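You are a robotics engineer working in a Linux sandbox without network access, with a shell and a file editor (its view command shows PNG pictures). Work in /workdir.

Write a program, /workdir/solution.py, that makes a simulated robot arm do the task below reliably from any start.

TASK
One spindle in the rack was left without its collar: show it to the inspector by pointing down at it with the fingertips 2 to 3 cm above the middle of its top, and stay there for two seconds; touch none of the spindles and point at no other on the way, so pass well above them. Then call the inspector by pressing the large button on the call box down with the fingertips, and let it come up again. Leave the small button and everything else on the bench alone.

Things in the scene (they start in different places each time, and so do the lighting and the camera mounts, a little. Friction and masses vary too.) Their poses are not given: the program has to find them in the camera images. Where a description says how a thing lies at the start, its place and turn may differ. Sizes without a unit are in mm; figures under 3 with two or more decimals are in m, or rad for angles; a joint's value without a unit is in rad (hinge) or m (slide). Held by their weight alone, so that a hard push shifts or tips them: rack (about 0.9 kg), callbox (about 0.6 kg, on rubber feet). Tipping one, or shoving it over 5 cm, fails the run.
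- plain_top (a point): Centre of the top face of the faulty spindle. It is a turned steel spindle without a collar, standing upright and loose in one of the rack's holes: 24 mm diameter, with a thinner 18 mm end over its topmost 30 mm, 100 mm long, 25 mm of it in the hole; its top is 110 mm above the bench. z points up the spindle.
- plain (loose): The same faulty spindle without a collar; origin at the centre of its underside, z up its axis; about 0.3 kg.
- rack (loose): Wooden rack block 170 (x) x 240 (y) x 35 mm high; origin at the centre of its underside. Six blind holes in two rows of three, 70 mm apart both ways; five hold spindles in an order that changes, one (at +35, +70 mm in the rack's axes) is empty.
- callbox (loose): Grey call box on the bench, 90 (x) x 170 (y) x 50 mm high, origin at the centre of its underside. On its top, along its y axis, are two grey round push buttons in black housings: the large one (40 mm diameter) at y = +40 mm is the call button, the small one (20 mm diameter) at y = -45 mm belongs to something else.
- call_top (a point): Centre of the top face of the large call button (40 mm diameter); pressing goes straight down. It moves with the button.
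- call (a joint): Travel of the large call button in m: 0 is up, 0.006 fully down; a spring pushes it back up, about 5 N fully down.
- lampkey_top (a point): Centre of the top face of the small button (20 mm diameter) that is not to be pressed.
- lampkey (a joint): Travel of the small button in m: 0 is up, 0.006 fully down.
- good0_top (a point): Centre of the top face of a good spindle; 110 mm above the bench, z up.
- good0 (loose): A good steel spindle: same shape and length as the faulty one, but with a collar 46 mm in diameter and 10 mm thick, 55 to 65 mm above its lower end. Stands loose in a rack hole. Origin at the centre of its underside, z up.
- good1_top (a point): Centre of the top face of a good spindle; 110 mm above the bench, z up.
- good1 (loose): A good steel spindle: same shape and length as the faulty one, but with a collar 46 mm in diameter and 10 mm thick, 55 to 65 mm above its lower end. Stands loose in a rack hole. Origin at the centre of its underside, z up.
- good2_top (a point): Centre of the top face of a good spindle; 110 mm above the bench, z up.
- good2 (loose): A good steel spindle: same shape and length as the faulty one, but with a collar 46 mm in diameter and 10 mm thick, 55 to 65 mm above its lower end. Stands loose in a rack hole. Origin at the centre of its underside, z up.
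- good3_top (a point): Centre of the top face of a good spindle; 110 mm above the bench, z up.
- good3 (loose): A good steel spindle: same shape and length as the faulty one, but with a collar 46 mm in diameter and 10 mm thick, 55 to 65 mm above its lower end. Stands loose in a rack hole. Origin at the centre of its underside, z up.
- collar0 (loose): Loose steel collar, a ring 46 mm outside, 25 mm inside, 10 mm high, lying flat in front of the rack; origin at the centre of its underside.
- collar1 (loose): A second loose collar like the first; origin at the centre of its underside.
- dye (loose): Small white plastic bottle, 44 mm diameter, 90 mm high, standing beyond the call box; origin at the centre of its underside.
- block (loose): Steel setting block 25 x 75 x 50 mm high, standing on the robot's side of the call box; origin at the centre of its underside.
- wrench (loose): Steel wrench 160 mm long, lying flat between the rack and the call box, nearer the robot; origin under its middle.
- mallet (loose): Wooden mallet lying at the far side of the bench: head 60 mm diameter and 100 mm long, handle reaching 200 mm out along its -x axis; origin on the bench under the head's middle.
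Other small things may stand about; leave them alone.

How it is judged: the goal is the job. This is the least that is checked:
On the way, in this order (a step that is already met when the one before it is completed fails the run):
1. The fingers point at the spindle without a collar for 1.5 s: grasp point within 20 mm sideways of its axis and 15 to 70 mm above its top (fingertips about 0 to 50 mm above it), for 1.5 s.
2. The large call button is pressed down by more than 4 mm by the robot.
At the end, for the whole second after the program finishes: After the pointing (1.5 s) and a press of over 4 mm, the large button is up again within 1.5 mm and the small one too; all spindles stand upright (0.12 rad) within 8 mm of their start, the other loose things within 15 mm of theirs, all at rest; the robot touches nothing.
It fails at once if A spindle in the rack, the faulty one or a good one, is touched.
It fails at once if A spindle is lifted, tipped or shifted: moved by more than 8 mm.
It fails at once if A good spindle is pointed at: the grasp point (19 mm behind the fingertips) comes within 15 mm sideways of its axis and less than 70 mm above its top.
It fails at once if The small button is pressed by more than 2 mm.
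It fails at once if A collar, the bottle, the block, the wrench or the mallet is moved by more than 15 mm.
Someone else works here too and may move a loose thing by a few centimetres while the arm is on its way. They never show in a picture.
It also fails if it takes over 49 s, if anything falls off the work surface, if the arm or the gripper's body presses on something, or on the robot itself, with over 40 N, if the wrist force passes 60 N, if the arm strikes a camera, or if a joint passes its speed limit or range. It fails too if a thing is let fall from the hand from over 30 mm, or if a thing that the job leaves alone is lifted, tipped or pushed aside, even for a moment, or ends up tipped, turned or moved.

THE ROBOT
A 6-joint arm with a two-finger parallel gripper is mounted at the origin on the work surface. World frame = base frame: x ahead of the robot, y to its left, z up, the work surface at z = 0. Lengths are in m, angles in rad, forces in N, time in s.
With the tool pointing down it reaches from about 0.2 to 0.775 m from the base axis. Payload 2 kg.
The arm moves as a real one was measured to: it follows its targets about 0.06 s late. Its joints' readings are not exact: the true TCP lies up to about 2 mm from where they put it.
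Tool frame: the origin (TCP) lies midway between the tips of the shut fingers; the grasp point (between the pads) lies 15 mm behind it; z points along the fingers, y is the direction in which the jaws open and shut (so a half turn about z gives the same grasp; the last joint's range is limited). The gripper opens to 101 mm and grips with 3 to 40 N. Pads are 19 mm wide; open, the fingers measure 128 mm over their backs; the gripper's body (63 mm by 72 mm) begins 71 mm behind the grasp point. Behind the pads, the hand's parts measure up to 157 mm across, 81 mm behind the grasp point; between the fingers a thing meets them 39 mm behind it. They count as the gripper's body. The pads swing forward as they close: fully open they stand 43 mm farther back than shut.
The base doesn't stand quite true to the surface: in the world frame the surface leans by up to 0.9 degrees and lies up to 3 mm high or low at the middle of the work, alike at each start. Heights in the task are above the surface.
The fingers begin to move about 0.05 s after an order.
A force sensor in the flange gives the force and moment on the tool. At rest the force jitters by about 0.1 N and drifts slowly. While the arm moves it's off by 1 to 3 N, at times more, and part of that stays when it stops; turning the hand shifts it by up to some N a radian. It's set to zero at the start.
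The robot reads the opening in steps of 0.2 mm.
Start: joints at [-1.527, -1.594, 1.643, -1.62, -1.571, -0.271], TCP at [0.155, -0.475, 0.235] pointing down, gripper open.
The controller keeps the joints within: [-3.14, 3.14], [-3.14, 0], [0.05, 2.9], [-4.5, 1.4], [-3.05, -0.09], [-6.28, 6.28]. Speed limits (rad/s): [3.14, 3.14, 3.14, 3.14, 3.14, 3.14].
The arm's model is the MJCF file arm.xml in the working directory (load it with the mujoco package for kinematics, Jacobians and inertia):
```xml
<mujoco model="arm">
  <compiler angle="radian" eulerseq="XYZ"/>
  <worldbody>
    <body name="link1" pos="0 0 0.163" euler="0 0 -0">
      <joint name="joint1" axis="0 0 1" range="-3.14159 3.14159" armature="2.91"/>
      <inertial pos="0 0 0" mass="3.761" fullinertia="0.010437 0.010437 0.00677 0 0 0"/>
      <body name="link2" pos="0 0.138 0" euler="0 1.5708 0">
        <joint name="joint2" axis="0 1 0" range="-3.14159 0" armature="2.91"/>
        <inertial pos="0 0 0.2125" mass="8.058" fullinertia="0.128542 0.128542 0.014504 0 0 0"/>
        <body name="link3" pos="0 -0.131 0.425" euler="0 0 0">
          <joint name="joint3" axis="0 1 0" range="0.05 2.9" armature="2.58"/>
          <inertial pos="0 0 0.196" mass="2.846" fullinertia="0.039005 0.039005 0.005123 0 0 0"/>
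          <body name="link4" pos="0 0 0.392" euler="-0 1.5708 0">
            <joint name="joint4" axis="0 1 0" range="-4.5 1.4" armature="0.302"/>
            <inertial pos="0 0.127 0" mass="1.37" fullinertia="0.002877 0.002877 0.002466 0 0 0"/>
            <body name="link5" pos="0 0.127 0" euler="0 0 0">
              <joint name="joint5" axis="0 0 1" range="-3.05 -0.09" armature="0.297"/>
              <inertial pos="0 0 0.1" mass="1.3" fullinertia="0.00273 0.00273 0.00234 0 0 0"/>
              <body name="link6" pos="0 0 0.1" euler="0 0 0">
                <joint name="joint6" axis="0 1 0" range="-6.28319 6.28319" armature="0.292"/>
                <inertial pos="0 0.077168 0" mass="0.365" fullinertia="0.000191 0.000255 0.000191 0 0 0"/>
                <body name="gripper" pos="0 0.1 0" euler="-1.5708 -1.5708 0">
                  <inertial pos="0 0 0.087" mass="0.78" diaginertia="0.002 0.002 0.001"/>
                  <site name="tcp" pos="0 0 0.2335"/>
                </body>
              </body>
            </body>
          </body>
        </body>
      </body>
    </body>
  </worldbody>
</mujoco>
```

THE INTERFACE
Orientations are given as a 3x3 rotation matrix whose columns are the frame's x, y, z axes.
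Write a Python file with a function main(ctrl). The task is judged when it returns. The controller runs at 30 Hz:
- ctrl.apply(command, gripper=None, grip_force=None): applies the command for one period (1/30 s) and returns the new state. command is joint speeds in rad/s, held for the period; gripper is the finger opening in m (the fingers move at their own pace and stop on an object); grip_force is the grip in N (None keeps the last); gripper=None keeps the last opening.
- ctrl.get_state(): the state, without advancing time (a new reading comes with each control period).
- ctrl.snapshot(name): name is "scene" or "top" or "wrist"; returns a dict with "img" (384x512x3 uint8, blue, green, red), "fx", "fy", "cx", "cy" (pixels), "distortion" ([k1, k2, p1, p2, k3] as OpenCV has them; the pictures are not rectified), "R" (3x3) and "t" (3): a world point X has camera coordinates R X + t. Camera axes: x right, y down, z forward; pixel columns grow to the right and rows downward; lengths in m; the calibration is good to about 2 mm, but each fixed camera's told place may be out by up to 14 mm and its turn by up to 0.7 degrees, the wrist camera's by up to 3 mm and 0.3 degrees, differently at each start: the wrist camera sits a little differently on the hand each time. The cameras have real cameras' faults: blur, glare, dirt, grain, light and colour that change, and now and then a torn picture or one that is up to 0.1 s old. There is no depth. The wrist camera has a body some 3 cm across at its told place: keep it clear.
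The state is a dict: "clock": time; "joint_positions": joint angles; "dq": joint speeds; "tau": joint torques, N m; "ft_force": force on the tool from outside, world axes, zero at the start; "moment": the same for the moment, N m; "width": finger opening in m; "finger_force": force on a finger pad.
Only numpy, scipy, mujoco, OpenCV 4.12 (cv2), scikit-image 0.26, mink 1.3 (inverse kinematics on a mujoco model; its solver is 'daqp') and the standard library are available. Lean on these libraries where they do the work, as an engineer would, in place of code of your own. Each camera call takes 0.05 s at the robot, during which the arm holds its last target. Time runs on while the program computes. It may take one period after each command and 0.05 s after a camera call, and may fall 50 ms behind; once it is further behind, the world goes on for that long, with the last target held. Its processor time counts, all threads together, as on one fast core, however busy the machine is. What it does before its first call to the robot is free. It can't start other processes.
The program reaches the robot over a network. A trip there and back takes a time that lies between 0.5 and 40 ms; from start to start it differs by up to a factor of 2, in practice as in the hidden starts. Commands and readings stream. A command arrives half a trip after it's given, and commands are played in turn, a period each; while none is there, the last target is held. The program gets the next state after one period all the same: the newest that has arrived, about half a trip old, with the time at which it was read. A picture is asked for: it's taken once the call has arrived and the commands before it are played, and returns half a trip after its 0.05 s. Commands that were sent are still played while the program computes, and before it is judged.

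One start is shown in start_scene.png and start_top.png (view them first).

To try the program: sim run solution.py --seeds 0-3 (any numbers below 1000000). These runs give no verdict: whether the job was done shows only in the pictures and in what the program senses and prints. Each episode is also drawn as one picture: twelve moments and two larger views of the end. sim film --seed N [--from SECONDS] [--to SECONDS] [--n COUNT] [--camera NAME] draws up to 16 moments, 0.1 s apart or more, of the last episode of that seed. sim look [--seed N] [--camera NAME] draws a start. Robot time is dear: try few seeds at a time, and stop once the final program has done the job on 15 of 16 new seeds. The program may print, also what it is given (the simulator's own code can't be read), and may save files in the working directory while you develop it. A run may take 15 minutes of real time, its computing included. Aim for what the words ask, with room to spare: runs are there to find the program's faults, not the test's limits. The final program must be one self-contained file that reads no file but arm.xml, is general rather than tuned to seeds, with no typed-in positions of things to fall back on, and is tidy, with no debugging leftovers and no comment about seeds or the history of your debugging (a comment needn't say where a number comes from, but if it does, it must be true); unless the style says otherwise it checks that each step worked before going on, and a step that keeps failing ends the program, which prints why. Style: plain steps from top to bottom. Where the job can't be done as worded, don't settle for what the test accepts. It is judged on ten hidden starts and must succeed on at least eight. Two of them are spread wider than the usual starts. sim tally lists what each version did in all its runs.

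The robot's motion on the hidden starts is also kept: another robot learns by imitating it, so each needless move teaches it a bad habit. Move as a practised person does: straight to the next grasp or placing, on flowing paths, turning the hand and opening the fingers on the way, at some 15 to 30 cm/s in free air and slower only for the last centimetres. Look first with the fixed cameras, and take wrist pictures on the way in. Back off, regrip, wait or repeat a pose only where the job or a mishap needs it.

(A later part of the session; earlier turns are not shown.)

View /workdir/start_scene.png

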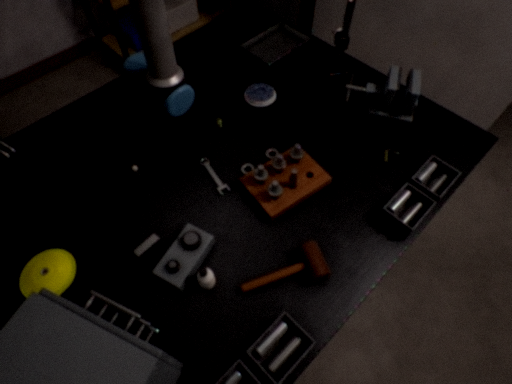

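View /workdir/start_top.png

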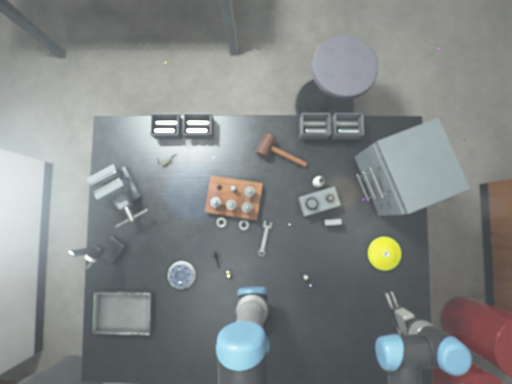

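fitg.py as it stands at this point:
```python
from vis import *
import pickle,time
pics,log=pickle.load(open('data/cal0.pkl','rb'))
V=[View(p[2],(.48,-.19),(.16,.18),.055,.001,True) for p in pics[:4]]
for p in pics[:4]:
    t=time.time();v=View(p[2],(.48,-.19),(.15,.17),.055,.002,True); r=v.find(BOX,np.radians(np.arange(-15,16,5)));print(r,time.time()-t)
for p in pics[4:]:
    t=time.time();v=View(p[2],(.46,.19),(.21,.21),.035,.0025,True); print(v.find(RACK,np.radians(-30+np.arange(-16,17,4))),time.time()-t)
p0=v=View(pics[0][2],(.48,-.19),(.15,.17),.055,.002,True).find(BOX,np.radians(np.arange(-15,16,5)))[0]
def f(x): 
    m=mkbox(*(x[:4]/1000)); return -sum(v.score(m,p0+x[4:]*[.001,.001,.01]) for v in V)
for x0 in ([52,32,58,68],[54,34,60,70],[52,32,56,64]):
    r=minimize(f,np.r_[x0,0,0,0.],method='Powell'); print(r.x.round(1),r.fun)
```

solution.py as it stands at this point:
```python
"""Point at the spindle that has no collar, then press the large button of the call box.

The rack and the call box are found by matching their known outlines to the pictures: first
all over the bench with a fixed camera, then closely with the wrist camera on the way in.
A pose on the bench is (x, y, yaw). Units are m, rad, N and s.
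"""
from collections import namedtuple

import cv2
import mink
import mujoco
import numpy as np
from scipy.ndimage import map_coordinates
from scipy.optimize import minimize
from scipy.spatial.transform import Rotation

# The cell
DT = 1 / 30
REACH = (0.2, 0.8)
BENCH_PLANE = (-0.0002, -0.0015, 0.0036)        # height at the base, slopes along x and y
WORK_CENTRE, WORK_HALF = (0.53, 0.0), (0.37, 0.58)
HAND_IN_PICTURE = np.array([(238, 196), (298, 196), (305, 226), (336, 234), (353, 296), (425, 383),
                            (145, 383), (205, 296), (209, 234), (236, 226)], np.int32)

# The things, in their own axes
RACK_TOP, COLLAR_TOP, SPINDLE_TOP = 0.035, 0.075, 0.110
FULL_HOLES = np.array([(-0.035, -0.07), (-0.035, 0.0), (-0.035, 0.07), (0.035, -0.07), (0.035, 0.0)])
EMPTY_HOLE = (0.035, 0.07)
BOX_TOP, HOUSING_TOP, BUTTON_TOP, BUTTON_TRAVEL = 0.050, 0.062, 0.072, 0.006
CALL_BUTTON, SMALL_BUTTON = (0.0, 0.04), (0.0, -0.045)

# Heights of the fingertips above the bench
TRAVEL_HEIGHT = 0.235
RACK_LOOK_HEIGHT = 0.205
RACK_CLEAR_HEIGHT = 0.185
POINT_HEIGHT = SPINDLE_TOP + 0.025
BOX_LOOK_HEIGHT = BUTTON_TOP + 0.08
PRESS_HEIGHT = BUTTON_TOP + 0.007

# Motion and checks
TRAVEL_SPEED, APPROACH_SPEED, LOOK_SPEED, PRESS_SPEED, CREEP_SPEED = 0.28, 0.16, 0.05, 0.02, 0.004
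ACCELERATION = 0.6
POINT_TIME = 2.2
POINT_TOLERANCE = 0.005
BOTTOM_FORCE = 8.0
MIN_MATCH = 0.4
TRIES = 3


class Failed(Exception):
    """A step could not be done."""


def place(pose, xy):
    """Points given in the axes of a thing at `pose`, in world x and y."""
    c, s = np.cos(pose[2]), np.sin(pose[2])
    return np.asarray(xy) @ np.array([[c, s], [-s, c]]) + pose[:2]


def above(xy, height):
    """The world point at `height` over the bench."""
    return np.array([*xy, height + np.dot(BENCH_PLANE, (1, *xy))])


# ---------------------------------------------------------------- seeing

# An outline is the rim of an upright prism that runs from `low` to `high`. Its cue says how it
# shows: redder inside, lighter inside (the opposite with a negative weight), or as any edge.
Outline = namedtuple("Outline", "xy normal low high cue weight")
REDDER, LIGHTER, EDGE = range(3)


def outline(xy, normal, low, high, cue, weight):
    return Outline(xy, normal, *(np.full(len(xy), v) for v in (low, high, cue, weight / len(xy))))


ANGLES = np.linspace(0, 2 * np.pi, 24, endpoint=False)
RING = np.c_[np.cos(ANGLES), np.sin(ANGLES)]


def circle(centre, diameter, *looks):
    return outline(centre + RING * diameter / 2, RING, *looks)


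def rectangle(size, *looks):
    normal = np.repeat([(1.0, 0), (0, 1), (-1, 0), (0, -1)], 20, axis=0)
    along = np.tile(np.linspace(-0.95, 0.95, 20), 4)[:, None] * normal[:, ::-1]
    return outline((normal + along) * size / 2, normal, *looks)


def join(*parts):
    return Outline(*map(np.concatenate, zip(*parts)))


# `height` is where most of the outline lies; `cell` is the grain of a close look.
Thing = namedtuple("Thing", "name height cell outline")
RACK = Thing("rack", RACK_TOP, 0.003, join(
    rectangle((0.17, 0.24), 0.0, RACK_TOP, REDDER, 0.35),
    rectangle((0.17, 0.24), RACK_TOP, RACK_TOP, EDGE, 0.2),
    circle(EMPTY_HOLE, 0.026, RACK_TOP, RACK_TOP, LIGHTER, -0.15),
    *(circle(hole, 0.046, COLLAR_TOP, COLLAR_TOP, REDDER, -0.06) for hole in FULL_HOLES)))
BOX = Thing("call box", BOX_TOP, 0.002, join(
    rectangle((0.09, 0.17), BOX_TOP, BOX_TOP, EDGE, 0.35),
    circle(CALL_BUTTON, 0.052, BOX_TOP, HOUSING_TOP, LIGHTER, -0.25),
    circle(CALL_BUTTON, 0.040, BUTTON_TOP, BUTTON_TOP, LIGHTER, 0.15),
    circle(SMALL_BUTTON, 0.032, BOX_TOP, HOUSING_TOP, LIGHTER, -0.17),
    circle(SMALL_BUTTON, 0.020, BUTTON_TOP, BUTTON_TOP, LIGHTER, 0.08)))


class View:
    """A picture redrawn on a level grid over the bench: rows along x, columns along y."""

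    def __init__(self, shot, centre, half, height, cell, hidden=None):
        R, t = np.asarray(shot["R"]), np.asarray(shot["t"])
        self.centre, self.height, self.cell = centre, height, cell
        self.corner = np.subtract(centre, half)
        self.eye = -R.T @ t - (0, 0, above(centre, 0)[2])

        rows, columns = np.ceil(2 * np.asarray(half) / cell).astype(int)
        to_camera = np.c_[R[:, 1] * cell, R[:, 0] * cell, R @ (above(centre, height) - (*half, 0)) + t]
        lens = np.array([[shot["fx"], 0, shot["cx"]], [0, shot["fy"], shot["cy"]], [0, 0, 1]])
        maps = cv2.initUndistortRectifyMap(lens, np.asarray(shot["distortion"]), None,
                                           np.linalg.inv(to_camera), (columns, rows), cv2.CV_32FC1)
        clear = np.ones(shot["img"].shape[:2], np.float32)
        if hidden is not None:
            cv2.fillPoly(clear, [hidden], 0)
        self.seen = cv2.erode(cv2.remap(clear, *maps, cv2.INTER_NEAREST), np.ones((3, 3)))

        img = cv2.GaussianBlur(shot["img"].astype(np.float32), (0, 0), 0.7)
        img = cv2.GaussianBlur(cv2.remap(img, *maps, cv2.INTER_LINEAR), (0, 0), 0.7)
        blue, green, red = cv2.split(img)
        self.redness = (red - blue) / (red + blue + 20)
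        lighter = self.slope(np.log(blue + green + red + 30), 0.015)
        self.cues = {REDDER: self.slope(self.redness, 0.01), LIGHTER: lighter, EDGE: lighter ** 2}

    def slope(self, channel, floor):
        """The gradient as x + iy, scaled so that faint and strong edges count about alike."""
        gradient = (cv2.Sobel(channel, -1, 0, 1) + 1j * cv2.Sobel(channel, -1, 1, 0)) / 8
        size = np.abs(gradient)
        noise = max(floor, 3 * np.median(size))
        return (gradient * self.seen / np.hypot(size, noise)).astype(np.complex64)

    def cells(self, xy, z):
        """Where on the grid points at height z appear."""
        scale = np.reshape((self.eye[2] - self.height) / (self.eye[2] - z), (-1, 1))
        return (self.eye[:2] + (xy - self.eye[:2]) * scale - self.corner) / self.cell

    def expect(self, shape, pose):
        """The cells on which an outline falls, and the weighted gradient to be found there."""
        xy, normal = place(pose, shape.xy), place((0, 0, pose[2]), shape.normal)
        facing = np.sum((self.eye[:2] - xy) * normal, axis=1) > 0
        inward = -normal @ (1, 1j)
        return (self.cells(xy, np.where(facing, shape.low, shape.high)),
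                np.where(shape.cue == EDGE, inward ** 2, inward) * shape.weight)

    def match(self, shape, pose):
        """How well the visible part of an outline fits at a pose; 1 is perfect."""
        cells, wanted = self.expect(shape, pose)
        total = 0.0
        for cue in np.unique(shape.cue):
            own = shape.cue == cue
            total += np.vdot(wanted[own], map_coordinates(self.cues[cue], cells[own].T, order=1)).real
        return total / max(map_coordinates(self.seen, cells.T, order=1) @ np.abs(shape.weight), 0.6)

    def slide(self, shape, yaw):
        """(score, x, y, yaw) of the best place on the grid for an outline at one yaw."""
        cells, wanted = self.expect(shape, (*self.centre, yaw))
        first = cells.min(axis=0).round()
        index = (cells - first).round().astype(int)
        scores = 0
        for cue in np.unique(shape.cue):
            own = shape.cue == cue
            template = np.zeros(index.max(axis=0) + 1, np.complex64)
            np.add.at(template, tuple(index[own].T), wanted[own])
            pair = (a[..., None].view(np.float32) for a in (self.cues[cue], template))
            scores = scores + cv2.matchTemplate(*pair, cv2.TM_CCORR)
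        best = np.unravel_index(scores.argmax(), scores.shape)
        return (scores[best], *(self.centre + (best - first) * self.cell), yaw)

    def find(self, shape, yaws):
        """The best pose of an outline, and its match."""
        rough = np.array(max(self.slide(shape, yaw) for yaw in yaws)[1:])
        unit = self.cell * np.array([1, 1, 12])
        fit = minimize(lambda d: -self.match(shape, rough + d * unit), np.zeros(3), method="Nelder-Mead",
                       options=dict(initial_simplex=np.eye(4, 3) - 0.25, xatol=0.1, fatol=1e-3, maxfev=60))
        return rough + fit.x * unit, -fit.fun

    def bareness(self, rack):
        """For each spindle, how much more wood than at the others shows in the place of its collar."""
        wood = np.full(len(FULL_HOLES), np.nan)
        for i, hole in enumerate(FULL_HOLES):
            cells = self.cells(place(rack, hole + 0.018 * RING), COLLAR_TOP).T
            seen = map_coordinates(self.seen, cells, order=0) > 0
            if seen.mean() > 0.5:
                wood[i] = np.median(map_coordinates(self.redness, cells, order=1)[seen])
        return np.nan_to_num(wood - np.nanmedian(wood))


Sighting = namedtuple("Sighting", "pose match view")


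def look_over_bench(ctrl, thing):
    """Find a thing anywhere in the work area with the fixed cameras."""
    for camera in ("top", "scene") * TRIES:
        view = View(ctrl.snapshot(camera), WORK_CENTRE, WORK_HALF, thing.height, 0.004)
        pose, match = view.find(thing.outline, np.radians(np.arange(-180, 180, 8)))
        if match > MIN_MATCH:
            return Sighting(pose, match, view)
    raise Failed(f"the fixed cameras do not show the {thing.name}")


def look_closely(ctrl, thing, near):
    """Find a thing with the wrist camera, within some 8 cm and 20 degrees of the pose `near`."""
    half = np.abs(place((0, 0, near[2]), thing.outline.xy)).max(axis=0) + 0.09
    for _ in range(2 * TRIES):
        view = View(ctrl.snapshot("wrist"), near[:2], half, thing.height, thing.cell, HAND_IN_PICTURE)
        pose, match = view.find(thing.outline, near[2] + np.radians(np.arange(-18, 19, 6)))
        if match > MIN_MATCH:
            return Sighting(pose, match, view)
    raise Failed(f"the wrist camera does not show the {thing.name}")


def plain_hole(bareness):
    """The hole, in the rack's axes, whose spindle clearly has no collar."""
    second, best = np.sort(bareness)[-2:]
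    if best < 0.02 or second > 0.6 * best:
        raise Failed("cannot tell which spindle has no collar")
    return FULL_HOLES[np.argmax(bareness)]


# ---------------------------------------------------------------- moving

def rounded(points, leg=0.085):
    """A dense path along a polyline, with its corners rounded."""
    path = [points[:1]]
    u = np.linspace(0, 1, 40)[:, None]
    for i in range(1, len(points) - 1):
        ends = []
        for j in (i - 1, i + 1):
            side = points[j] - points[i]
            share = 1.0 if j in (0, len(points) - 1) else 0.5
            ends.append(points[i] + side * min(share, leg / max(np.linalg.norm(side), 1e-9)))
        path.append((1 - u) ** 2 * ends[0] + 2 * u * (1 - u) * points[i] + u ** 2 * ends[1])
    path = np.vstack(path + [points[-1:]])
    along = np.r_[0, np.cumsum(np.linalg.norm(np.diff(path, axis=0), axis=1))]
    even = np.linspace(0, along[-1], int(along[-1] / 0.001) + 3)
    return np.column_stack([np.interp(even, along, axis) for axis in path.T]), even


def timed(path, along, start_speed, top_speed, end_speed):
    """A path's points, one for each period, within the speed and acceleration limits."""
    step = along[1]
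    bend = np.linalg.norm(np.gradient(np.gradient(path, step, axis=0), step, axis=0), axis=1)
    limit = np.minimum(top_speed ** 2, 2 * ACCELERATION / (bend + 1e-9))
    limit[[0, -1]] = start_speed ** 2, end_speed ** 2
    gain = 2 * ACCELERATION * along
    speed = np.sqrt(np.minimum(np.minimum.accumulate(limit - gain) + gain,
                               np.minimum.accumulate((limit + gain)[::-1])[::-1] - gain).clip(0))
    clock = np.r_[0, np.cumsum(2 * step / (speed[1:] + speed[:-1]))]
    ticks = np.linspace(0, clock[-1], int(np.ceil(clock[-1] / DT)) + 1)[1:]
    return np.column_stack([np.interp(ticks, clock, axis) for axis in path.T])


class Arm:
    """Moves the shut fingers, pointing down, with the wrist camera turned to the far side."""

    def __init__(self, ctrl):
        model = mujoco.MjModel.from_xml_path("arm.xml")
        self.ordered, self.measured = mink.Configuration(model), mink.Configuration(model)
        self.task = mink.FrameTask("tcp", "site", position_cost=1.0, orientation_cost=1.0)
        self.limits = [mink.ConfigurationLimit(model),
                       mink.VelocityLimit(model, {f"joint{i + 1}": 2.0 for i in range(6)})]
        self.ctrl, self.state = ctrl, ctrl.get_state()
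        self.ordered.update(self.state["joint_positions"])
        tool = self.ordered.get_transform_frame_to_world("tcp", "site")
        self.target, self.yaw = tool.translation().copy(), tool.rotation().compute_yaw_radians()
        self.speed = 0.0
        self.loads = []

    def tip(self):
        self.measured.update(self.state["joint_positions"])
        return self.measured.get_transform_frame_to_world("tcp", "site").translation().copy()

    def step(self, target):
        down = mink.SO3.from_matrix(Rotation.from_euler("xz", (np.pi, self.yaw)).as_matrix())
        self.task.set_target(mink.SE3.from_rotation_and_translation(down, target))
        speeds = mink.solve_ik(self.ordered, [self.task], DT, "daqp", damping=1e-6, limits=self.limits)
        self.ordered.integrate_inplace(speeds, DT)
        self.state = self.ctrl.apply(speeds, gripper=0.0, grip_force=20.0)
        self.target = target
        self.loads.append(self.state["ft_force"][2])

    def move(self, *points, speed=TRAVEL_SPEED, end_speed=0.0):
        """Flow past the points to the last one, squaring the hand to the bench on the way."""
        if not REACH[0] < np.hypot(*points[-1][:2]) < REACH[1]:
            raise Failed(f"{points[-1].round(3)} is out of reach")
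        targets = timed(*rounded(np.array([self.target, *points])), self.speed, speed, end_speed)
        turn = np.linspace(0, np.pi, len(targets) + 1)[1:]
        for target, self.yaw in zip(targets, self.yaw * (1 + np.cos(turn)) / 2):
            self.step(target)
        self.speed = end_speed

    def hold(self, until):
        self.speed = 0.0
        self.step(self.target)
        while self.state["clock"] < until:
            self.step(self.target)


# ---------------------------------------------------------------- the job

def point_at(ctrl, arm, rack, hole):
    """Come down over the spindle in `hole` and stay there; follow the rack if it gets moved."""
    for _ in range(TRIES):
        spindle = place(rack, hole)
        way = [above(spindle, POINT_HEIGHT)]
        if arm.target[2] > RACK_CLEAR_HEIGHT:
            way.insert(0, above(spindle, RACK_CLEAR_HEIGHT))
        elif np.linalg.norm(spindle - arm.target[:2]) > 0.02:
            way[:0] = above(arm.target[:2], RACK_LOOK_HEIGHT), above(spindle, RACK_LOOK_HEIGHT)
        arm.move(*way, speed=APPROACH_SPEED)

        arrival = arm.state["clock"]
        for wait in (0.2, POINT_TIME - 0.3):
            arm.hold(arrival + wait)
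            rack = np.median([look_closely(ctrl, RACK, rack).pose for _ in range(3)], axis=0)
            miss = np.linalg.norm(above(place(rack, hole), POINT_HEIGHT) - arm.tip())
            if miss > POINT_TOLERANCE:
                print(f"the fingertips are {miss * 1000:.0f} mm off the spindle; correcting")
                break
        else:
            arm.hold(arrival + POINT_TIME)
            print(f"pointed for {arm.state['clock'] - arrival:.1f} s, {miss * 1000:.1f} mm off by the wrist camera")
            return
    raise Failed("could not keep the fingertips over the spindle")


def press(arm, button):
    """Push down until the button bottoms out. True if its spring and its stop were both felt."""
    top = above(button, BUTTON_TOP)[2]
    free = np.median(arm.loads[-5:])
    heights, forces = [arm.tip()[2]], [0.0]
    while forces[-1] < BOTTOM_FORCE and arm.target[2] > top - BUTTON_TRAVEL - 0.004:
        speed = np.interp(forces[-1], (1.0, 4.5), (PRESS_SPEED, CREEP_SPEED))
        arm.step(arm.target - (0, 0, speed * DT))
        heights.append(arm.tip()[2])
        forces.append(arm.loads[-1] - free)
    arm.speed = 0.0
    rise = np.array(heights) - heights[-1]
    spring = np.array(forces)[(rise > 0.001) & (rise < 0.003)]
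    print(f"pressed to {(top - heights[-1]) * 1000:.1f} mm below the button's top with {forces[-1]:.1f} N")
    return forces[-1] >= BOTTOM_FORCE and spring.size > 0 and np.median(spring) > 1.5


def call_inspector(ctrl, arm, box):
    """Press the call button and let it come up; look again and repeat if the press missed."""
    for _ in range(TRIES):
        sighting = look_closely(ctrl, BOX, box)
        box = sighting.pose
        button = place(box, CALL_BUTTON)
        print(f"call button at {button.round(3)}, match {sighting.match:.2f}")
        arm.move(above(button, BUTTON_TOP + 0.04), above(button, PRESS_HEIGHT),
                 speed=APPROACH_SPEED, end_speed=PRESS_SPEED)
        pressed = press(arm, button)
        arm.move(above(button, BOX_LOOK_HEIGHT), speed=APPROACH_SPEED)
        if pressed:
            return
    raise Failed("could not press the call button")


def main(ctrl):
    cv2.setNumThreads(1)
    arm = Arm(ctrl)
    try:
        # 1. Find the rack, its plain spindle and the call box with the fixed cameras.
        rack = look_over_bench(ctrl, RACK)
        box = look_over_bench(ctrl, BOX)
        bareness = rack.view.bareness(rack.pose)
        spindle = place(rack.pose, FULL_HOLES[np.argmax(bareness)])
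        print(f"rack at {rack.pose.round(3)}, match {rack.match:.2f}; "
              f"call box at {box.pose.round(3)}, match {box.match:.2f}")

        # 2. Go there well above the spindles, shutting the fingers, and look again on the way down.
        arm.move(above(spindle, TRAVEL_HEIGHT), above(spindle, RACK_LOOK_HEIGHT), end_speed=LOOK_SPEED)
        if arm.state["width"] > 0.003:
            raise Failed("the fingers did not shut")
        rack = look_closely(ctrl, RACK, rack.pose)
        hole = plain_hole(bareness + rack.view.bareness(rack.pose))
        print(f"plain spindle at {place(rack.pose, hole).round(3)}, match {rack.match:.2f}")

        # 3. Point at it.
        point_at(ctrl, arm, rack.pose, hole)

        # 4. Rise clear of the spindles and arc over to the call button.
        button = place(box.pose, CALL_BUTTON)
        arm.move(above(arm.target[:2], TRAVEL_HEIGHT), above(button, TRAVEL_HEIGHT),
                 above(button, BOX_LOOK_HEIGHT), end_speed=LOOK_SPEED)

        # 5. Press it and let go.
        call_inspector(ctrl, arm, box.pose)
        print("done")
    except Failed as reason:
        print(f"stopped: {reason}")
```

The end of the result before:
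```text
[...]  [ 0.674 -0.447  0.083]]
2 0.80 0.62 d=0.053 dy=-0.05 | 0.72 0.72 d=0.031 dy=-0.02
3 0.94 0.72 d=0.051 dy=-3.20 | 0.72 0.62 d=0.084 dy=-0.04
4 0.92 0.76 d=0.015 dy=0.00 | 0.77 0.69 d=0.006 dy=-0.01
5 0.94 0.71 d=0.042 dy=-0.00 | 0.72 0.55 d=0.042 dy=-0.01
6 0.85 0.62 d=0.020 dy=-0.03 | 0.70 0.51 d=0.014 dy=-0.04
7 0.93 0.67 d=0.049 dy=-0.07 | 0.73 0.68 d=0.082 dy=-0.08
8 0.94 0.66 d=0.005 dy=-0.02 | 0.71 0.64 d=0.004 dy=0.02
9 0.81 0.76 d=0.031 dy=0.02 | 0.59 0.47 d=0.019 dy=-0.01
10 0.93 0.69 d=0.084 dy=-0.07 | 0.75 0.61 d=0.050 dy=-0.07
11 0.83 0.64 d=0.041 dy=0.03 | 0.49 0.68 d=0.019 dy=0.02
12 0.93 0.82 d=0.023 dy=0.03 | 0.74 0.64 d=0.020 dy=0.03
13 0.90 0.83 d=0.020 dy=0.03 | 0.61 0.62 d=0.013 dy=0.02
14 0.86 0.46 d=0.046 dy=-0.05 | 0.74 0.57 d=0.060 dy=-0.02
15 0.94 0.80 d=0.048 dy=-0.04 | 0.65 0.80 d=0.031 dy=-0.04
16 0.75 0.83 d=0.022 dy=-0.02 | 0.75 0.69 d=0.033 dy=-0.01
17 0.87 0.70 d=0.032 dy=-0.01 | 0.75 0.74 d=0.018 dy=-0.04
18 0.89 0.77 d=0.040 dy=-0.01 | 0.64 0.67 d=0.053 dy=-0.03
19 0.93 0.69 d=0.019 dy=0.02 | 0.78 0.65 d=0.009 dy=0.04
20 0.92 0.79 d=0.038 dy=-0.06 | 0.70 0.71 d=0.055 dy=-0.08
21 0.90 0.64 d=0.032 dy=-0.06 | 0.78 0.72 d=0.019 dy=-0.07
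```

```bash
cd /workdir; python - <<'E'
s=open('solution.py').read()
def rep(a,b):
    global s
    assert s.count(a)==1,a
    s=s.replace(a,b)
def between(a,b,new):
    global s
    i=s.index(a); j=s.index(b,i) if b else len(s)
    s=s[:i]+new+s[j:]
rep("BOX_LOOK_HEIGHT = BUTTON_TOP + 0.08\n","BOX_LOOK_HEIGHT = BUTTON_TOP + 0.09\n")
rep("BOTTOM_FORCE = 8.0\nMIN_MATCH = 0.4\n","BOTTOM_FORCE, BUMP_FORCE = 8.0, 30.0\nSURE_MATCH, LEAST_MATCH = 0.55, 0.4\n")
rep("        self.loads = []\n","")
rep("""        self.loads.append(self.state["ft_force"][2])
""","""        if np.linalg.norm(self.state["ft_force"]) > BUMP_FORCE:
            raise Failed("the hand bumped into something")

    def feel(self, speed):
        \"\"\"Move straight up or down for one period; the fingertips' z and the upward force.\"\"\"
        self.step(self.target + (0, 0, speed * DT))
        self.speed = abs(speed)
        return self.tip()[2], self.state["ft_force"][2]
""")
rep("""        turn = np.linspace(0, np.pi, len(targets) + 1)[1:]
        for target, self.yaw in zip(targets, self.yaw * (1 + np.cos(turn)) / 2):
            self.step(target)
""","""        yaws = self.yaw * (1 + np.cos(np.linspace(0, np.pi, len(targets) + 1)[1:])) / 2
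        for target, yaw in zip(targets, yaws):
            self.yaw = yaw
            self.step(target)
""")
between("def look_over_bench","def plain_hole",'''def best_sighting(sightings, failure):
    """The first sure one of a run of sightings, or else the best that is good enough."""
    unsure = []
    for sighting in sightings:
        if sighting.match > SURE_MATCH:
            return sighting
        unsure.append(sighting)
    best = max(unsure, key=lambda sighting: sighting.match)
    if best.match < LEAST_MATCH:
        raise Failed(failure)
    return best


def look_over_bench(ctrl, thing):
    """Find a thing anywhere in the work area with the fixed cameras."""
    def look(camera):
        view = View(ctrl.snapshot(camera), WORK_CENTRE, WORK_HALF, thing.height, 0.004)
        return Sighting(*view.find(thing.outline, np.radians(np.arange(-180, 180, 8))), view)

    return best_sighting(map(look, ("top", "scene") * 2), f"the fixed cameras do not show the {thing.name}")


def look_closely(ctrl, thing, near):
    """Find a thing with the wrist camera, within some 8 cm and 20 degrees of the pose `near`."""
    half = np.abs(place((0, 0, near[2]), thing.outline.xy)).max(axis=0) + 0.09

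    def look(camera):
        view = View(ctrl.snapshot(camera), near[:2], half, thing.height, thing.cell, HAND_IN_PICTURE)
        return Sighting(*view.find(thing.outline, near[2] + np.radians(np.arange(-18, 19, 6))), view)

    return best_sighting(map(look, ("wrist",) * TRIES), f"the wrist camera does not show the {thing.name}")


''')
rep('''def point_at(''','''def look_on_way_in(ctrl, arm, thing, near):
    """Look closely; if the hand or glare hides the thing, draw up and back and look once more."""
    try:
        return look_closely(ctrl, thing, near)
    except Failed as reason:
        print(f"{reason}; drawing back")
    arm.move(above(arm.target[:2], TRAVEL_HEIGHT), above(arm.target[:2] - (0.06, 0), TRAVEL_HEIGHT))
    arm.hold(arm.state["clock"] + 0.2)
    return look_closely(ctrl, thing, near)


def point_at(''')
between("def press(","def main(",'''def press(arm, button):
    """Push the button to its stop and ease off. Says if it was felt to go down, and to come up."""
    top = above(button, BUTTON_TOP)[2]
    free = []
    while arm.target[2] > top + 0.002:
        free.append(arm.feel(-PRESS_SPEED)[1])
    zero = np.median(free)

    down, up, force = [], [], 0.0
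    while force < BOTTOM_FORCE and arm.target[2] > top - BUTTON_TRAVEL - 0.003:
        down.append(arm.feel(-np.interp(force, (1.0, 4.5), (PRESS_SPEED, CREEP_SPEED))))
        force = down[-1][1] - zero
    bottom = down[-1][0]
    while arm.target[2] < bottom + BUTTON_TRAVEL + 0.001:
        up.append(arm.feel(PRESS_SPEED))

    def spring(felt, low, high):
        return np.median([f - zero for z, f in felt if low < z - bottom < high] or 0.0)

    going, coming = spring(down, 0.001, 0.004), spring(up, 0.003, 0.006)
    print(f"pressed {(top - bottom) * 1000:.1f} mm with {force:.1f} N; "
          f"spring {going:.1f} N on the way down, {coming:.1f} N on the way up")
    return force >= BOTTOM_FORCE and going > 1.5, coming > 0.5


def call_inspector(ctrl, arm, box):
    """Press the call button and let it come up; look again and repeat if the press missed."""
    for _ in range(TRIES):
        box, match, _ = look_on_way_in(ctrl, arm, BOX, box)
        button = place(box, CALL_BUTTON)
        print(f"call button at {button.round(3)}, match {match:.2f}")
        arm.move(above(button, BUTTON_TOP + 0.055), above(button, PRESS_HEIGHT),
                 speed=APPROACH_SPEED, end_speed=PRESS_SPEED)
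        went_down, came_up = press(arm, button)
        arm.move(above(button, BUTTON_TOP + 0.05 if went_down else BOX_LOOK_HEIGHT), speed=APPROACH_SPEED)
        arm.hold(arm.state["clock"] + 0.1)
        if went_down and came_up:
            return
        if went_down:
            raise Failed("the call button was not felt to come up again")
    raise Failed("could not press the call button")


''')
rep("rack = look_closely(ctrl, RACK, rack.pose)\n        hole","rack = look_on_way_in(ctrl, arm, RACK, rack.pose)\n        hole")
rep("PRESS_HEIGHT = BUTTON_TOP + 0.007","PRESS_HEIGHT = BUTTON_TOP + 0.008")
open('solution.py','w').write(s)
E
python - <<'E'
import os; os.chdir('/workdir')
import sys; sys.path.insert(0,'.')
from solution import *
import pickle
pics,log=pickle.load(open('data/cal0.pkl','rb'))
for p in pics[:4]:
    v=View(p[2],np.array([.5,-.17]),np.array([.14,.18]),.05,.002,HAND_IN_PICTURE); print(p[0],v.find(BOX.outline,np.radians(np.arange(-18,19,6))))
# false matches where there is no box
for p in pics[4:]:
    v=View(p[2],np.array([.46,.19]),np.array([.14,.18]),.05,.002,HAND_IN_PICTURE); print(v.find(BOX.outline,np.radians(np.arange(-18,19,6))))
E
# fault injection: told camera poses are shifted so that things seem to have been moved
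cat solution.py tail.txt | python -c "
import sys
s=sys.stdin.read()
s=s.replace('r=ctrl.snapshot(n); ','r=ctrl.snapshot(n); r=lie(s,n,r); ')
s+='''
def lie(p,n,r):
    d=np.zeros(3)
    if n=='top': d=np.array([.045,.025,0])
    return dict(r,t=r['t']-r['R']@d)
'''
open('dev1.py','w').write(s)
s=s[:s.index('def lie')]+'''def lie(p,n,r):
    d=np.zeros(3); k=sum(x[0]=='wrist' for x in p.shots)
    if n=='top' or k==0: d=np.array([-.02,.03,0])
    elif r['img'] is not None and (-r['R'].T@r['t'])[2]>.32 and not hasattr(p,'once'): p.once=1; d=np.array([-.03,.035,0])
    return dict(r,t=r['t']-r['R']@d)
'''
open('dev2.py','w').write(s)
"; mkdir -p old; mv data/r*.pkl old/; sim run dev1.py --seeds 11; sim run dev2.py --seeds 9
```

```text
[ 0.480022   -0.14995049  0.20000045] (array([ 0.46878368, -0.18689191,  0.10236803]), np.float64(0.8961117211316707))
[ 0.47998585 -0.14998948  0.12993971] (array([ 0.46867474, -0.18693554,  0.10500124]), np.float64(0.8647504127380876))
[ 0.47998918 -0.14999638  0.0899597 ] (array([ 0.46875064, -0.18704015,  0.10135077]), np.float64(0.7937879929622641))
[ 0.56005735 -0.14998945  0.13996149] (array([ 0.46915166, -0.18846947,  0.09871368]), np.float64(0.37341436128778766))
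(array([ 0.46414152,  0.14270817, -0.11959149]), np.float64(0.20638872951101322))
(array([ 0.4707716 ,  0.13409671, -0.31773951]), np.float64(0.19999043230825533))
seed 11: ran (15.05 s, 1.29 s of it while the program computed)
  peaks (forces smoothed over 0.04 s; joint_speed as a share of its limit): {'wrist_N': 9.78, 'joint_speed': 0.26}
  printed:
    rack at [ 0.511  0.207 -0.691], match 0.83; call box at [ 0.445 -0.329 -0.418], match 0.67
    plain spindle at [0.497 0.257], match 0.81
    pointed for 2.2 s, 2.4 mm off by the wrist camera
    call button at [ 0.464 -0.284], match 0.66
    pressed 6.1 mm with 8.8 N; spring 3.7 N on the way down, 1.5 N on the way up
    done
    data/r1799222529_10952.pkl
seed 11 drawn, picture: /workdir/pics/film_8_11.png
1 run
seed 9: ran (18.41 s, 0.8 s of it while the program computed)
  peaks (forces smoothed over 0.04 s; joint_speed as a share of its limit): {'wrist_N': 9.96, 'joint_speed': 0.18}
  printed:
    rack at [ 0.63  -0.268  0.288], match 0.73; call box at [0.649 0.318 0.494], match 0.59
    plain spindle at [ 0.584 -0.287], match 0.93
    the fingertips are 35 mm off the spindle; correcting
    pointed for 2.2 s, 1.1 mm off by the wrist camera
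    call button at [0.605 0.351], match 0.87
    pressed 8.2 mm with 0.2 N; spring 0.4 N on the way down, -0.2 N on the way up
    call button at [0.635 0.317], match 0.87
    pressed 6.1 mm with 9.2 N; spring 3.8 N on the way down, 1.7 N on the way up
    done
    data/r1799222560_12145.pkl
seed 9 drawn, picture: /workdir/pics/film_9_9.png
1 run
```

View /workdir/pics/film_9_9.png

```bash
cd /workdir; sed -n '1,60p;185,420p' solution.py
```

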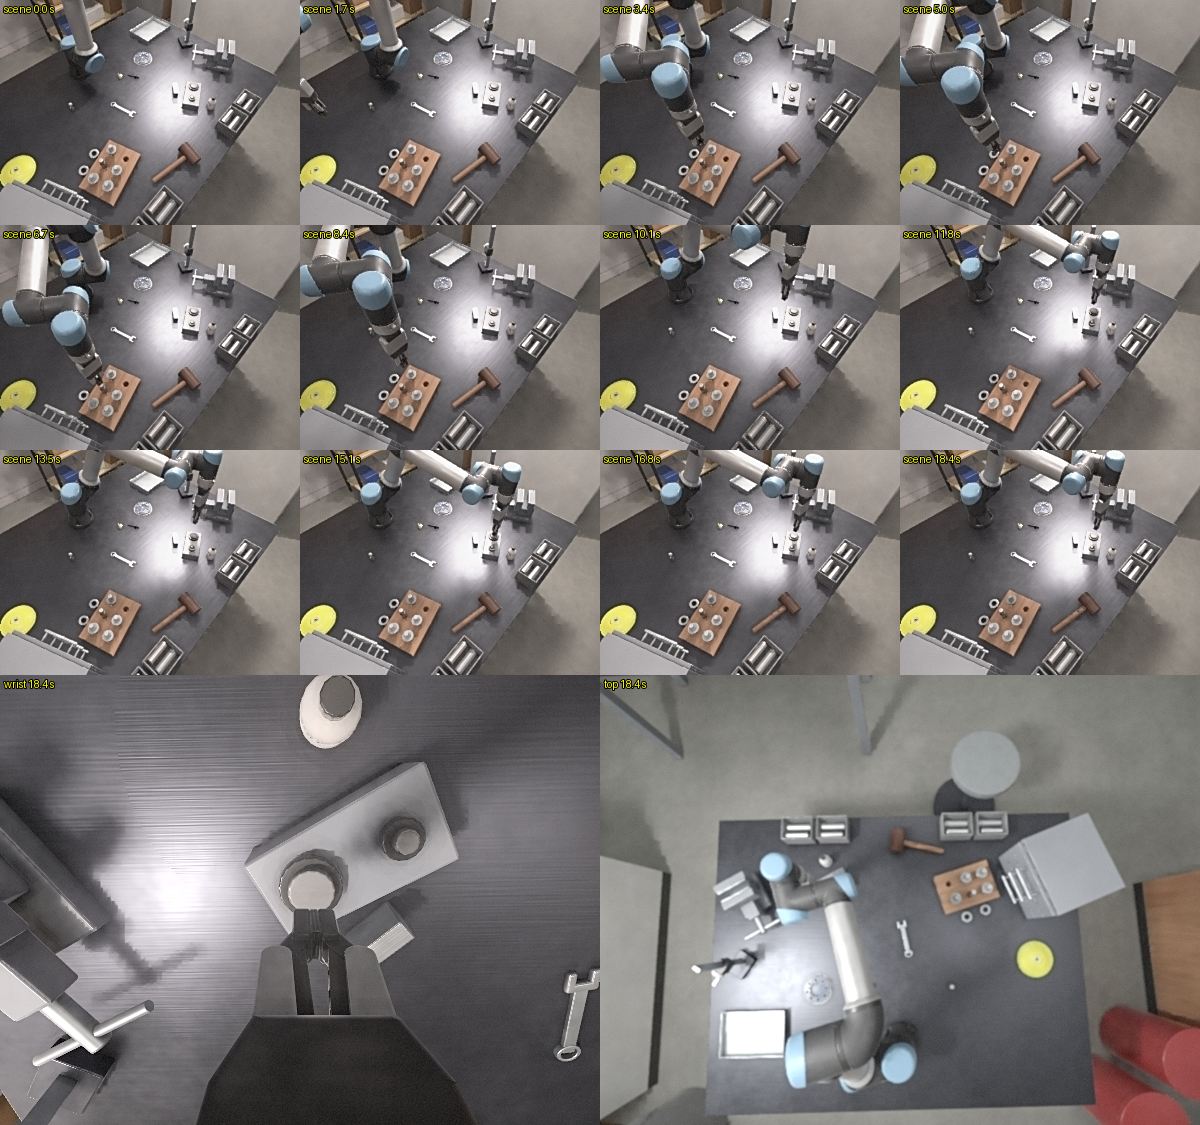

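```text
"""Point at the spindle that has no collar, then press the large button of the call box.

The rack and the call box are found by matching their known outlines to the pictures: first
all over the bench with a fixed camera, then closely with the wrist camera on the way in.
A pose on the bench is (x, y, yaw). Units are m, rad, N and s.
"""
from collections import namedtuple

import cv2
import mink
import mujoco
import numpy as np
from scipy.ndimage import map_coordinates
from scipy.optimize import minimize
from scipy.spatial.transform import Rotation

# The cell
DT = 1 / 30
REACH = (0.2, 0.8)
BENCH_PLANE = (-0.0002, -0.0015, 0.0036)        # height at the base, slopes along x and y
WORK_CENTRE, WORK_HALF = (0.53, 0.0), (0.37, 0.58)
HAND_IN_PICTURE = np.array([(238, 196), (298, 196), (305, 226), (336, 234), (353, 296), (425, 383),
                            (145, 383), (205, 296), (209, 234), (236, 226)], np.int32)

# The things, in their own axes
RACK_TOP, COLLAR_TOP, SPINDLE_TOP = 0.035, 0.075, 0.110
FULL_HOLES = np.array([(-0.035, -0.07), (-0.035, 0.0), (-0.035, 0.07), (0.035, -0.07), (0.035, 0.0)])
EMPTY_HOLE = (0.035, 0.07)
BOX_TOP, HOUSING_TOP, BUTTON_TOP, BUTTON_TRAVEL = 0.050, 0.062, 0.072, 0.006
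CALL_BUTTON, SMALL_BUTTON = (0.0, 0.04), (0.0, -0.045)

# Heights of the fingertips above the bench
TRAVEL_HEIGHT = 0.235
RACK_LOOK_HEIGHT = 0.205
RACK_CLEAR_HEIGHT = 0.185
POINT_HEIGHT = SPINDLE_TOP + 0.025
BOX_LOOK_HEIGHT = BUTTON_TOP + 0.09
PRESS_HEIGHT = BUTTON_TOP + 0.008

# Motion and checks
TRAVEL_SPEED, APPROACH_SPEED, LOOK_SPEED, PRESS_SPEED, CREEP_SPEED = 0.28, 0.16, 0.05, 0.02, 0.004
ACCELERATION = 0.6
POINT_TIME = 2.2
POINT_TOLERANCE = 0.005
BOTTOM_FORCE, BUMP_FORCE = 8.0, 30.0
SURE_MATCH, LEAST_MATCH = 0.55, 0.4
TRIES = 3


class Failed(Exception):
    """A step could not be done."""


def place(pose, xy):
    """Points given in the axes of a thing at `pose`, in world x and y."""
    c, s = np.cos(pose[2]), np.sin(pose[2])
    return np.asarray(xy) @ np.array([[c, s], [-s, c]]) + pose[:2]


def above(xy, height):
                       options=dict(initial_simplex=np.eye(4, 3) - 0.25, xatol=0.1, fatol=1e-3, maxfev=60))
        return rough + fit.x * unit, -fit.fun

    def bareness(self, rack):
        """For each spindle, how much more wood than at the others shows in the place of its collar."""
        wood = np.full(len(FULL_HOLES), np.nan)
        for i, hole in enumerate(FULL_HOLES):
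            cells = self.cells(place(rack, hole + 0.018 * RING), COLLAR_TOP).T
            seen = map_coordinates(self.seen, cells, order=0) > 0
            if seen.mean() > 0.5:
                wood[i] = np.median(map_coordinates(self.redness, cells, order=1)[seen])
        return np.nan_to_num(wood - np.nanmedian(wood))


Sighting = namedtuple("Sighting", "pose match view")


def best_sighting(sightings, failure):
    """The first sure one of a run of sightings, or else the best that is good enough."""
    unsure = []
    for sighting in sightings:
        if sighting.match > SURE_MATCH:
            return sighting
        unsure.append(sighting)
    best = max(unsure, key=lambda sighting: sighting.match)
    if best.match < LEAST_MATCH:
        raise Failed(failure)
    return best


def look_over_bench(ctrl, thing):
    """Find a thing anywhere in the work area with the fixed cameras."""
    def look(camera):
        view = View(ctrl.snapshot(camera), WORK_CENTRE, WORK_HALF, thing.height, 0.004)
        return Sighting(*view.find(thing.outline, np.radians(np.arange(-180, 180, 8))), view)

    return best_sighting(map(look, ("top", "scene") * 2), f"the fixed cameras do not show the {thing.name}")


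def look_closely(ctrl, thing, near):
    """Find a thing with the wrist camera, within some 8 cm and 20 degrees of the pose `near`."""
    half = np.abs(place((0, 0, near[2]), thing.outline.xy)).max(axis=0) + 0.09

    def look(camera):
        view = View(ctrl.snapshot(camera), near[:2], half, thing.height, thing.cell, HAND_IN_PICTURE)
        return Sighting(*view.find(thing.outline, near[2] + np.radians(np.arange(-18, 19, 6))), view)

    return best_sighting(map(look, ("wrist",) * TRIES), f"the wrist camera does not show the {thing.name}")


def plain_hole(bareness):
    """The hole, in the rack's axes, whose spindle clearly has no collar."""
    second, best = np.sort(bareness)[-2:]
    if best < 0.02 or second > 0.6 * best:
        raise Failed("cannot tell which spindle has no collar")
    return FULL_HOLES[np.argmax(bareness)]


# ---------------------------------------------------------------- moving

def rounded(points, leg=0.085):
    """A dense path along a polyline, with its corners rounded."""
    path = [points[:1]]
    u = np.linspace(0, 1, 40)[:, None]
    for i in range(1, len(points) - 1):
        ends = []
        for j in (i - 1, i + 1):
            side = points[j] - points[i]
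            share = 1.0 if j in (0, len(points) - 1) else 0.5
            ends.append(points[i] + side * min(share, leg / max(np.linalg.norm(side), 1e-9)))
        path.append((1 - u) ** 2 * ends[0] + 2 * u * (1 - u) * points[i] + u ** 2 * ends[1])
    path = np.vstack(path + [points[-1:]])
    along = np.r_[0, np.cumsum(np.linalg.norm(np.diff(path, axis=0), axis=1))]
    even = np.linspace(0, along[-1], int(along[-1] / 0.001) + 3)
    return np.column_stack([np.interp(even, along, axis) for axis in path.T]), even


def timed(path, along, start_speed, top_speed, end_speed):
    """A path's points, one for each period, within the speed and acceleration limits."""
    step = along[1]
    bend = np.linalg.norm(np.gradient(np.gradient(path, step, axis=0), step, axis=0), axis=1)
    limit = np.minimum(top_speed ** 2, 2 * ACCELERATION / (bend + 1e-9))
    limit[[0, -1]] = start_speed ** 2, end_speed ** 2
    gain = 2 * ACCELERATION * along
    speed = np.sqrt(np.minimum(np.minimum.accumulate(limit - gain) + gain,
                               np.minimum.accumulate((limit + gain)[::-1])[::-1] - gain).clip(0))
    clock = np.r_[0, np.cumsum(2 * step / (speed[1:] + speed[:-1]))]
    ticks = np.linspace(0, clock[-1], int(np.ceil(clock[-1] / DT)) + 1)[1:]
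    return np.column_stack([np.interp(ticks, clock, axis) for axis in path.T])


class Arm:
    """Moves the shut fingers, pointing down, with the wrist camera turned to the far side."""

    def __init__(self, ctrl):
        model = mujoco.MjModel.from_xml_path("arm.xml")
        self.ordered, self.measured = mink.Configuration(model), mink.Configuration(model)
        self.task = mink.FrameTask("tcp", "site", position_cost=1.0, orientation_cost=1.0)
        self.limits = [mink.ConfigurationLimit(model),
                       mink.VelocityLimit(model, {f"joint{i + 1}": 2.0 for i in range(6)})]
        self.ctrl, self.state = ctrl, ctrl.get_state()
        self.ordered.update(self.state["joint_positions"])
        tool = self.ordered.get_transform_frame_to_world("tcp", "site")
        self.target, self.yaw = tool.translation().copy(), tool.rotation().compute_yaw_radians()
        self.speed = 0.0

    def tip(self):
        self.measured.update(self.state["joint_positions"])
        return self.measured.get_transform_frame_to_world("tcp", "site").translation().copy()

    def step(self, target):
        down = mink.SO3.from_matrix(Rotation.from_euler("xz", (np.pi, self.yaw)).as_matrix())
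        self.task.set_target(mink.SE3.from_rotation_and_translation(down, target))
        speeds = mink.solve_ik(self.ordered, [self.task], DT, "daqp", damping=1e-6, limits=self.limits)
        self.ordered.integrate_inplace(speeds, DT)
        self.state = self.ctrl.apply(speeds, gripper=0.0, grip_force=20.0)
        self.target = target
        if np.linalg.norm(self.state["ft_force"]) > BUMP_FORCE:
            raise Failed("the hand bumped into something")

    def feel(self, speed):
        """Move straight up or down for one period; the fingertips' z and the upward force."""
        self.step(self.target + (0, 0, speed * DT))
        self.speed = abs(speed)
        return self.tip()[2], self.state["ft_force"][2]

    def move(self, *points, speed=TRAVEL_SPEED, end_speed=0.0):
        """Flow past the points to the last one, squaring the hand to the bench on the way."""
        if not REACH[0] < np.hypot(*points[-1][:2]) < REACH[1]:
            raise Failed(f"{points[-1].round(3)} is out of reach")
        targets = timed(*rounded(np.array([self.target, *points])), self.speed, speed, end_speed)
        yaws = self.yaw * (1 + np.cos(np.linspace(0, np.pi, len(targets) + 1)[1:])) / 2
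        for target, yaw in zip(targets, yaws):
            self.yaw = yaw
            self.step(target)
        self.speed = end_speed

    def hold(self, until):
        self.speed = 0.0
        self.step(self.target)
        while self.state["clock"] < until:
            self.step(self.target)


# ---------------------------------------------------------------- the job

def look_on_way_in(ctrl, arm, thing, near):
    """Look closely; if the hand or glare hides the thing, draw up and back and look once more."""
    try:
        return look_closely(ctrl, thing, near)
    except Failed as reason:
        print(f"{reason}; drawing back")
    arm.move(above(arm.target[:2], TRAVEL_HEIGHT), above(arm.target[:2] - (0.06, 0), TRAVEL_HEIGHT))
    arm.hold(arm.state["clock"] + 0.2)
    return look_closely(ctrl, thing, near)


def point_at(ctrl, arm, rack, hole):
    """Come down over the spindle in `hole` and stay there; follow the rack if it gets moved."""
    for _ in range(TRIES):
        spindle = place(rack, hole)
        way = [above(spindle, POINT_HEIGHT)]
        if arm.target[2] > RACK_CLEAR_HEIGHT:
            way.insert(0, above(spindle, RACK_CLEAR_HEIGHT))
        elif np.linalg.norm(spindle - arm.target[:2]) > 0.02:
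            way[:0] = above(arm.target[:2], RACK_LOOK_HEIGHT), above(spindle, RACK_LOOK_HEIGHT)
        arm.move(*way, speed=APPROACH_SPEED)

        arrival = arm.state["clock"]
        for wait in (0.2, POINT_TIME - 0.3):
            arm.hold(arrival + wait)
            rack = np.median([look_closely(ctrl, RACK, rack).pose for _ in range(3)], axis=0)
            miss = np.linalg.norm(above(place(rack, hole), POINT_HEIGHT) - arm.tip())
            if miss > POINT_TOLERANCE:
                print(f"the fingertips are {miss * 1000:.0f} mm off the spindle; correcting")
                break
        else:
            arm.hold(arrival + POINT_TIME)
            print(f"pointed for {arm.state['clock'] - arrival:.1f} s, {miss * 1000:.1f} mm off by the wrist camera")
            return
    raise Failed("could not keep the fingertips over the spindle")


def press(arm, button):
    """Push the button to its stop and ease off. Says if it was felt to go down, and to come up."""
    top = above(button, BUTTON_TOP)[2]
    free = []
    while arm.target[2] > top + 0.002:
        free.append(arm.feel(-PRESS_SPEED)[1])
    zero = np.median(free)

    down, up, force = [], [], 0.0
    while force < BOTTOM_FORCE and arm.target[2] > top - BUTTON_TRAVEL - 0.003:
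        down.append(arm.feel(-np.interp(force, (1.0, 4.5), (PRESS_SPEED, CREEP_SPEED))))
        force = down[-1][1] - zero
    bottom = down[-1][0]
    while arm.target[2] < bottom + BUTTON_TRAVEL + 0.001:
        up.append(arm.feel(PRESS_SPEED))

    def spring(felt, low, high):
        return np.median([f - zero for z, f in felt if low < z - bottom < high] or 0.0)

    going, coming = spring(down, 0.001, 0.004), spring(up, 0.003, 0.006)
    print(f"pressed {(top - bottom) * 1000:.1f} mm with {force:.1f} N; "
          f"spring {going:.1f} N on the way down, {coming:.1f} N on the way up")
    return force >= BOTTOM_FORCE and going > 1.5, coming > 0.5


def call_inspector(ctrl, arm, box):
    """Press the call button and let it come up; look again and repeat if the press missed."""
    for _ in range(TRIES):
        box, match, _ = look_on_way_in(ctrl, arm, BOX, box)
        button = place(box, CALL_BUTTON)
        print(f"call button at {button.round(3)}, match {match:.2f}")
        arm.move(above(button, BUTTON_TOP + 0.055), above(button, PRESS_HEIGHT),
                 speed=APPROACH_SPEED, end_speed=PRESS_SPEED)
        went_down, came_up = press(arm, button)
        arm.move(above(button, BUTTON_TOP + 0.05 if went_down else BOX_LOOK_HEIGHT), speed=APPROACH_SPEED)
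        arm.hold(arm.state["clock"] + 0.1)
        if went_down and came_up:
            return
        if went_down:
            raise Failed("the call button was not felt to come up again")
    raise Failed("could not press the call button")


def main(ctrl):
    cv2.setNumThreads(1)
    arm = Arm(ctrl)
    try:
        # 1. Find the rack, its plain spindle and the call box with the fixed cameras.
        rack = look_over_bench(ctrl, RACK)
        box = look_over_bench(ctrl, BOX)
        bareness = rack.view.bareness(rack.pose)
        spindle = place(rack.pose, FULL_HOLES[np.argmax(bareness)])
        print(f"rack at {rack.pose.round(3)}, match {rack.match:.2f}; "
```

```bash
cd /workdir; sim run solution.py --seeds 100-107
```

```text
seed 100: ran (13.97 s, 0.82 s of it while the program computed)
  peaks (forces smoothed over 0.04 s; joint_speed as a share of its limit): {'wrist_N': 8.86, 'joint_speed': 0.25}
  printed:
    rack at [0.554 0.257 0.1  ], match 0.91; call box at [ 0.582 -0.349 -0.029], match 0.77
    plain spindle at [0.529 0.203], match 0.87
    pointed for 2.2 s, 1.0 mm off by the wrist camera
    call button at [ 0.585 -0.291], match 0.86
    pressed 6.0 mm with 8.2 N; spring 3.7 N on the way down, 1.3 N on the way up
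    done
seed 101: ran (12.97 s, 0.87 s of it while the program computed)
  peaks (forces smoothed over 0.04 s; joint_speed as a share of its limit): {'wrist_N': 8.59, 'joint_speed': 0.18}
  printed:
    rack at [ 0.589 -0.235  0.38 ], match 0.93; call box at [0.62  0.18  0.106], match 0.77
    plain spindle at [ 0.618 -0.22 ], match 0.81
    pointed for 2.2 s, 0.4 mm off by the wrist camera
    call button at [0.614 0.223], match 0.78
    pressed 6.1 mm with 8.2 N; spring 3.7 N on the way down, 1.5 N on the way up
    done
seed 102: ran (13.01 s, 0.8 s of it while the program computed)
  peaks (forces smoothed over 0.04 s; joint_speed as a share of its limit): {'wrist_N': 8.34, 'joint_speed': 0.23}
  printed:
    rack at [ 0.621  0.214 -0.005], match 0.94; call box at [ 0.618 -0.2    0.467], match 0.73
    plain spindle at [0.574 0.132], match 0.93
    pointed for 2.2 s, 1.2 mm off by the wrist camera
    call button at [ 0.587 -0.171], match 0.83
    pressed 6.1 mm with 8.0 N; spring 3.1 N on the way down, 1.6 N on the way up
    done
seed 103: ran (13.29 s, 0.82 s of it while the program computed)
  peaks (forces smoothed over 0.04 s; joint_speed as a share of its limit): {'wrist_N': 8.59, 'joint_speed': 0.19}
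  printed:
    rack at [ 0.509 -0.249  0.212], match 0.93; call box at [0.459 0.353 0.155], match 0.77
    plain spindle at [ 0.483 -0.349], match 0.89
    pointed for 2.2 s, 0.8 mm off by the wrist camera
    call button at [0.451 0.371], match 0.82
    pressed 6.0 mm with 8.1 N; spring 3.3 N on the way down, 1.3 N on the way up
    done
seed 104: ran (13.37 s, 0.79 s of it while the program computed)
  peaks (forces smoothed over 0.04 s; joint_speed as a share of its limit): {'wrist_N': 8.69, 'joint_speed': 0.24}
  printed:
    rack at [ 0.593  0.15  -0.282], match 0.94; call box at [ 0.584 -0.258 -0.327], match 0.79
    plain spindle at [0.572 0.155], match 0.90
    pointed for 2.2 s, 0.7 mm off by the wrist camera
    call button at [ 0.606 -0.229], match 0.75
    pressed 6.1 mm with 8.2 N; spring 3.4 N on the way down, 1.6 N on the way up
    done
seed 105: ran (14.86 s, 0.82 s of it while the program computed)
  peaks (forces smoothed over 0.04 s; joint_speed as a share of its limit): {'wrist_N': 10.0, 'joint_speed': 0.27}
  printed:
    rack at [ 0.604  0.36  -0.244], match 0.84; call box at [ 0.609 -0.294  0.329], match 0.80
    plain spindle at [0.552 0.346], match 0.89
    pointed for 2.2 s, 0.8 mm off by the wrist camera
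    call button at [ 0.584 -0.28 ], match 0.86
    pressed 6.1 mm with 9.1 N; spring 2.9 N on the way down, 1.8 N on the way up
    done
seed 106: ran (13.04 s, 0.83 s of it while the program computed)
  peaks (forces smoothed over 0.04 s; joint_speed as a share of its limit): {'wrist_N': 9.29, 'joint_speed': 0.18}
  printed:
    rack at [ 0.524 -0.246 -0.062], match 0.93; call box at [ 0.557  0.236 -0.522], match 0.61
    plain spindle at [ 0.558 -0.241], match 0.87
    pointed for 2.2 s, 0.3 mm off by the wrist camera
    call button at [0.576 0.279], match 0.82
    pressed 6.1 mm with 9.3 N; spring 4.0 N on the way down, 1.8 N on the way up
    done
seed 107: ran (12.75 s, 0.81 s of it while the program computed)
  peaks (forces smoothed over 0.04 s; joint_speed as a share of its limit): {'wrist_N': 8.82, 'joint_speed': 0.22}
  printed:
    rack at [ 0.638  0.109 -0.245], match 0.94; call box at [ 0.615 -0.234  0.863], match 0.78
    plain spindle at [0.589 0.064], match 0.90
    pointed for 2.2 s, 1.5 mm off by the wrist camera
    call button at [ 0.587 -0.196], match 0.90
    pressed 6.1 mm with 8.4 N; spring 3.7 N on the way down, 2.0 N on the way up
    done
seed 100 drawn, picture: /workdir/pics/film_17_100.png
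seed 101 drawn, picture: /workdir/pics/film_17_101.png
seed 102 drawn, picture: /workdir/pics/film_17_102.png
seed 103 drawn, picture: /workdir/pics/film_17_103.png
seed 104 drawn, picture: /workdir/pics/film_17_104.png
seed 105 drawn, picture: /workdir/pics/film_17_105.png
seed 106 drawn, picture: /workdir/pics/film_17_106.png
seed 107 drawn, picture: /workdir/pics/film_17_107.png
8 run
```

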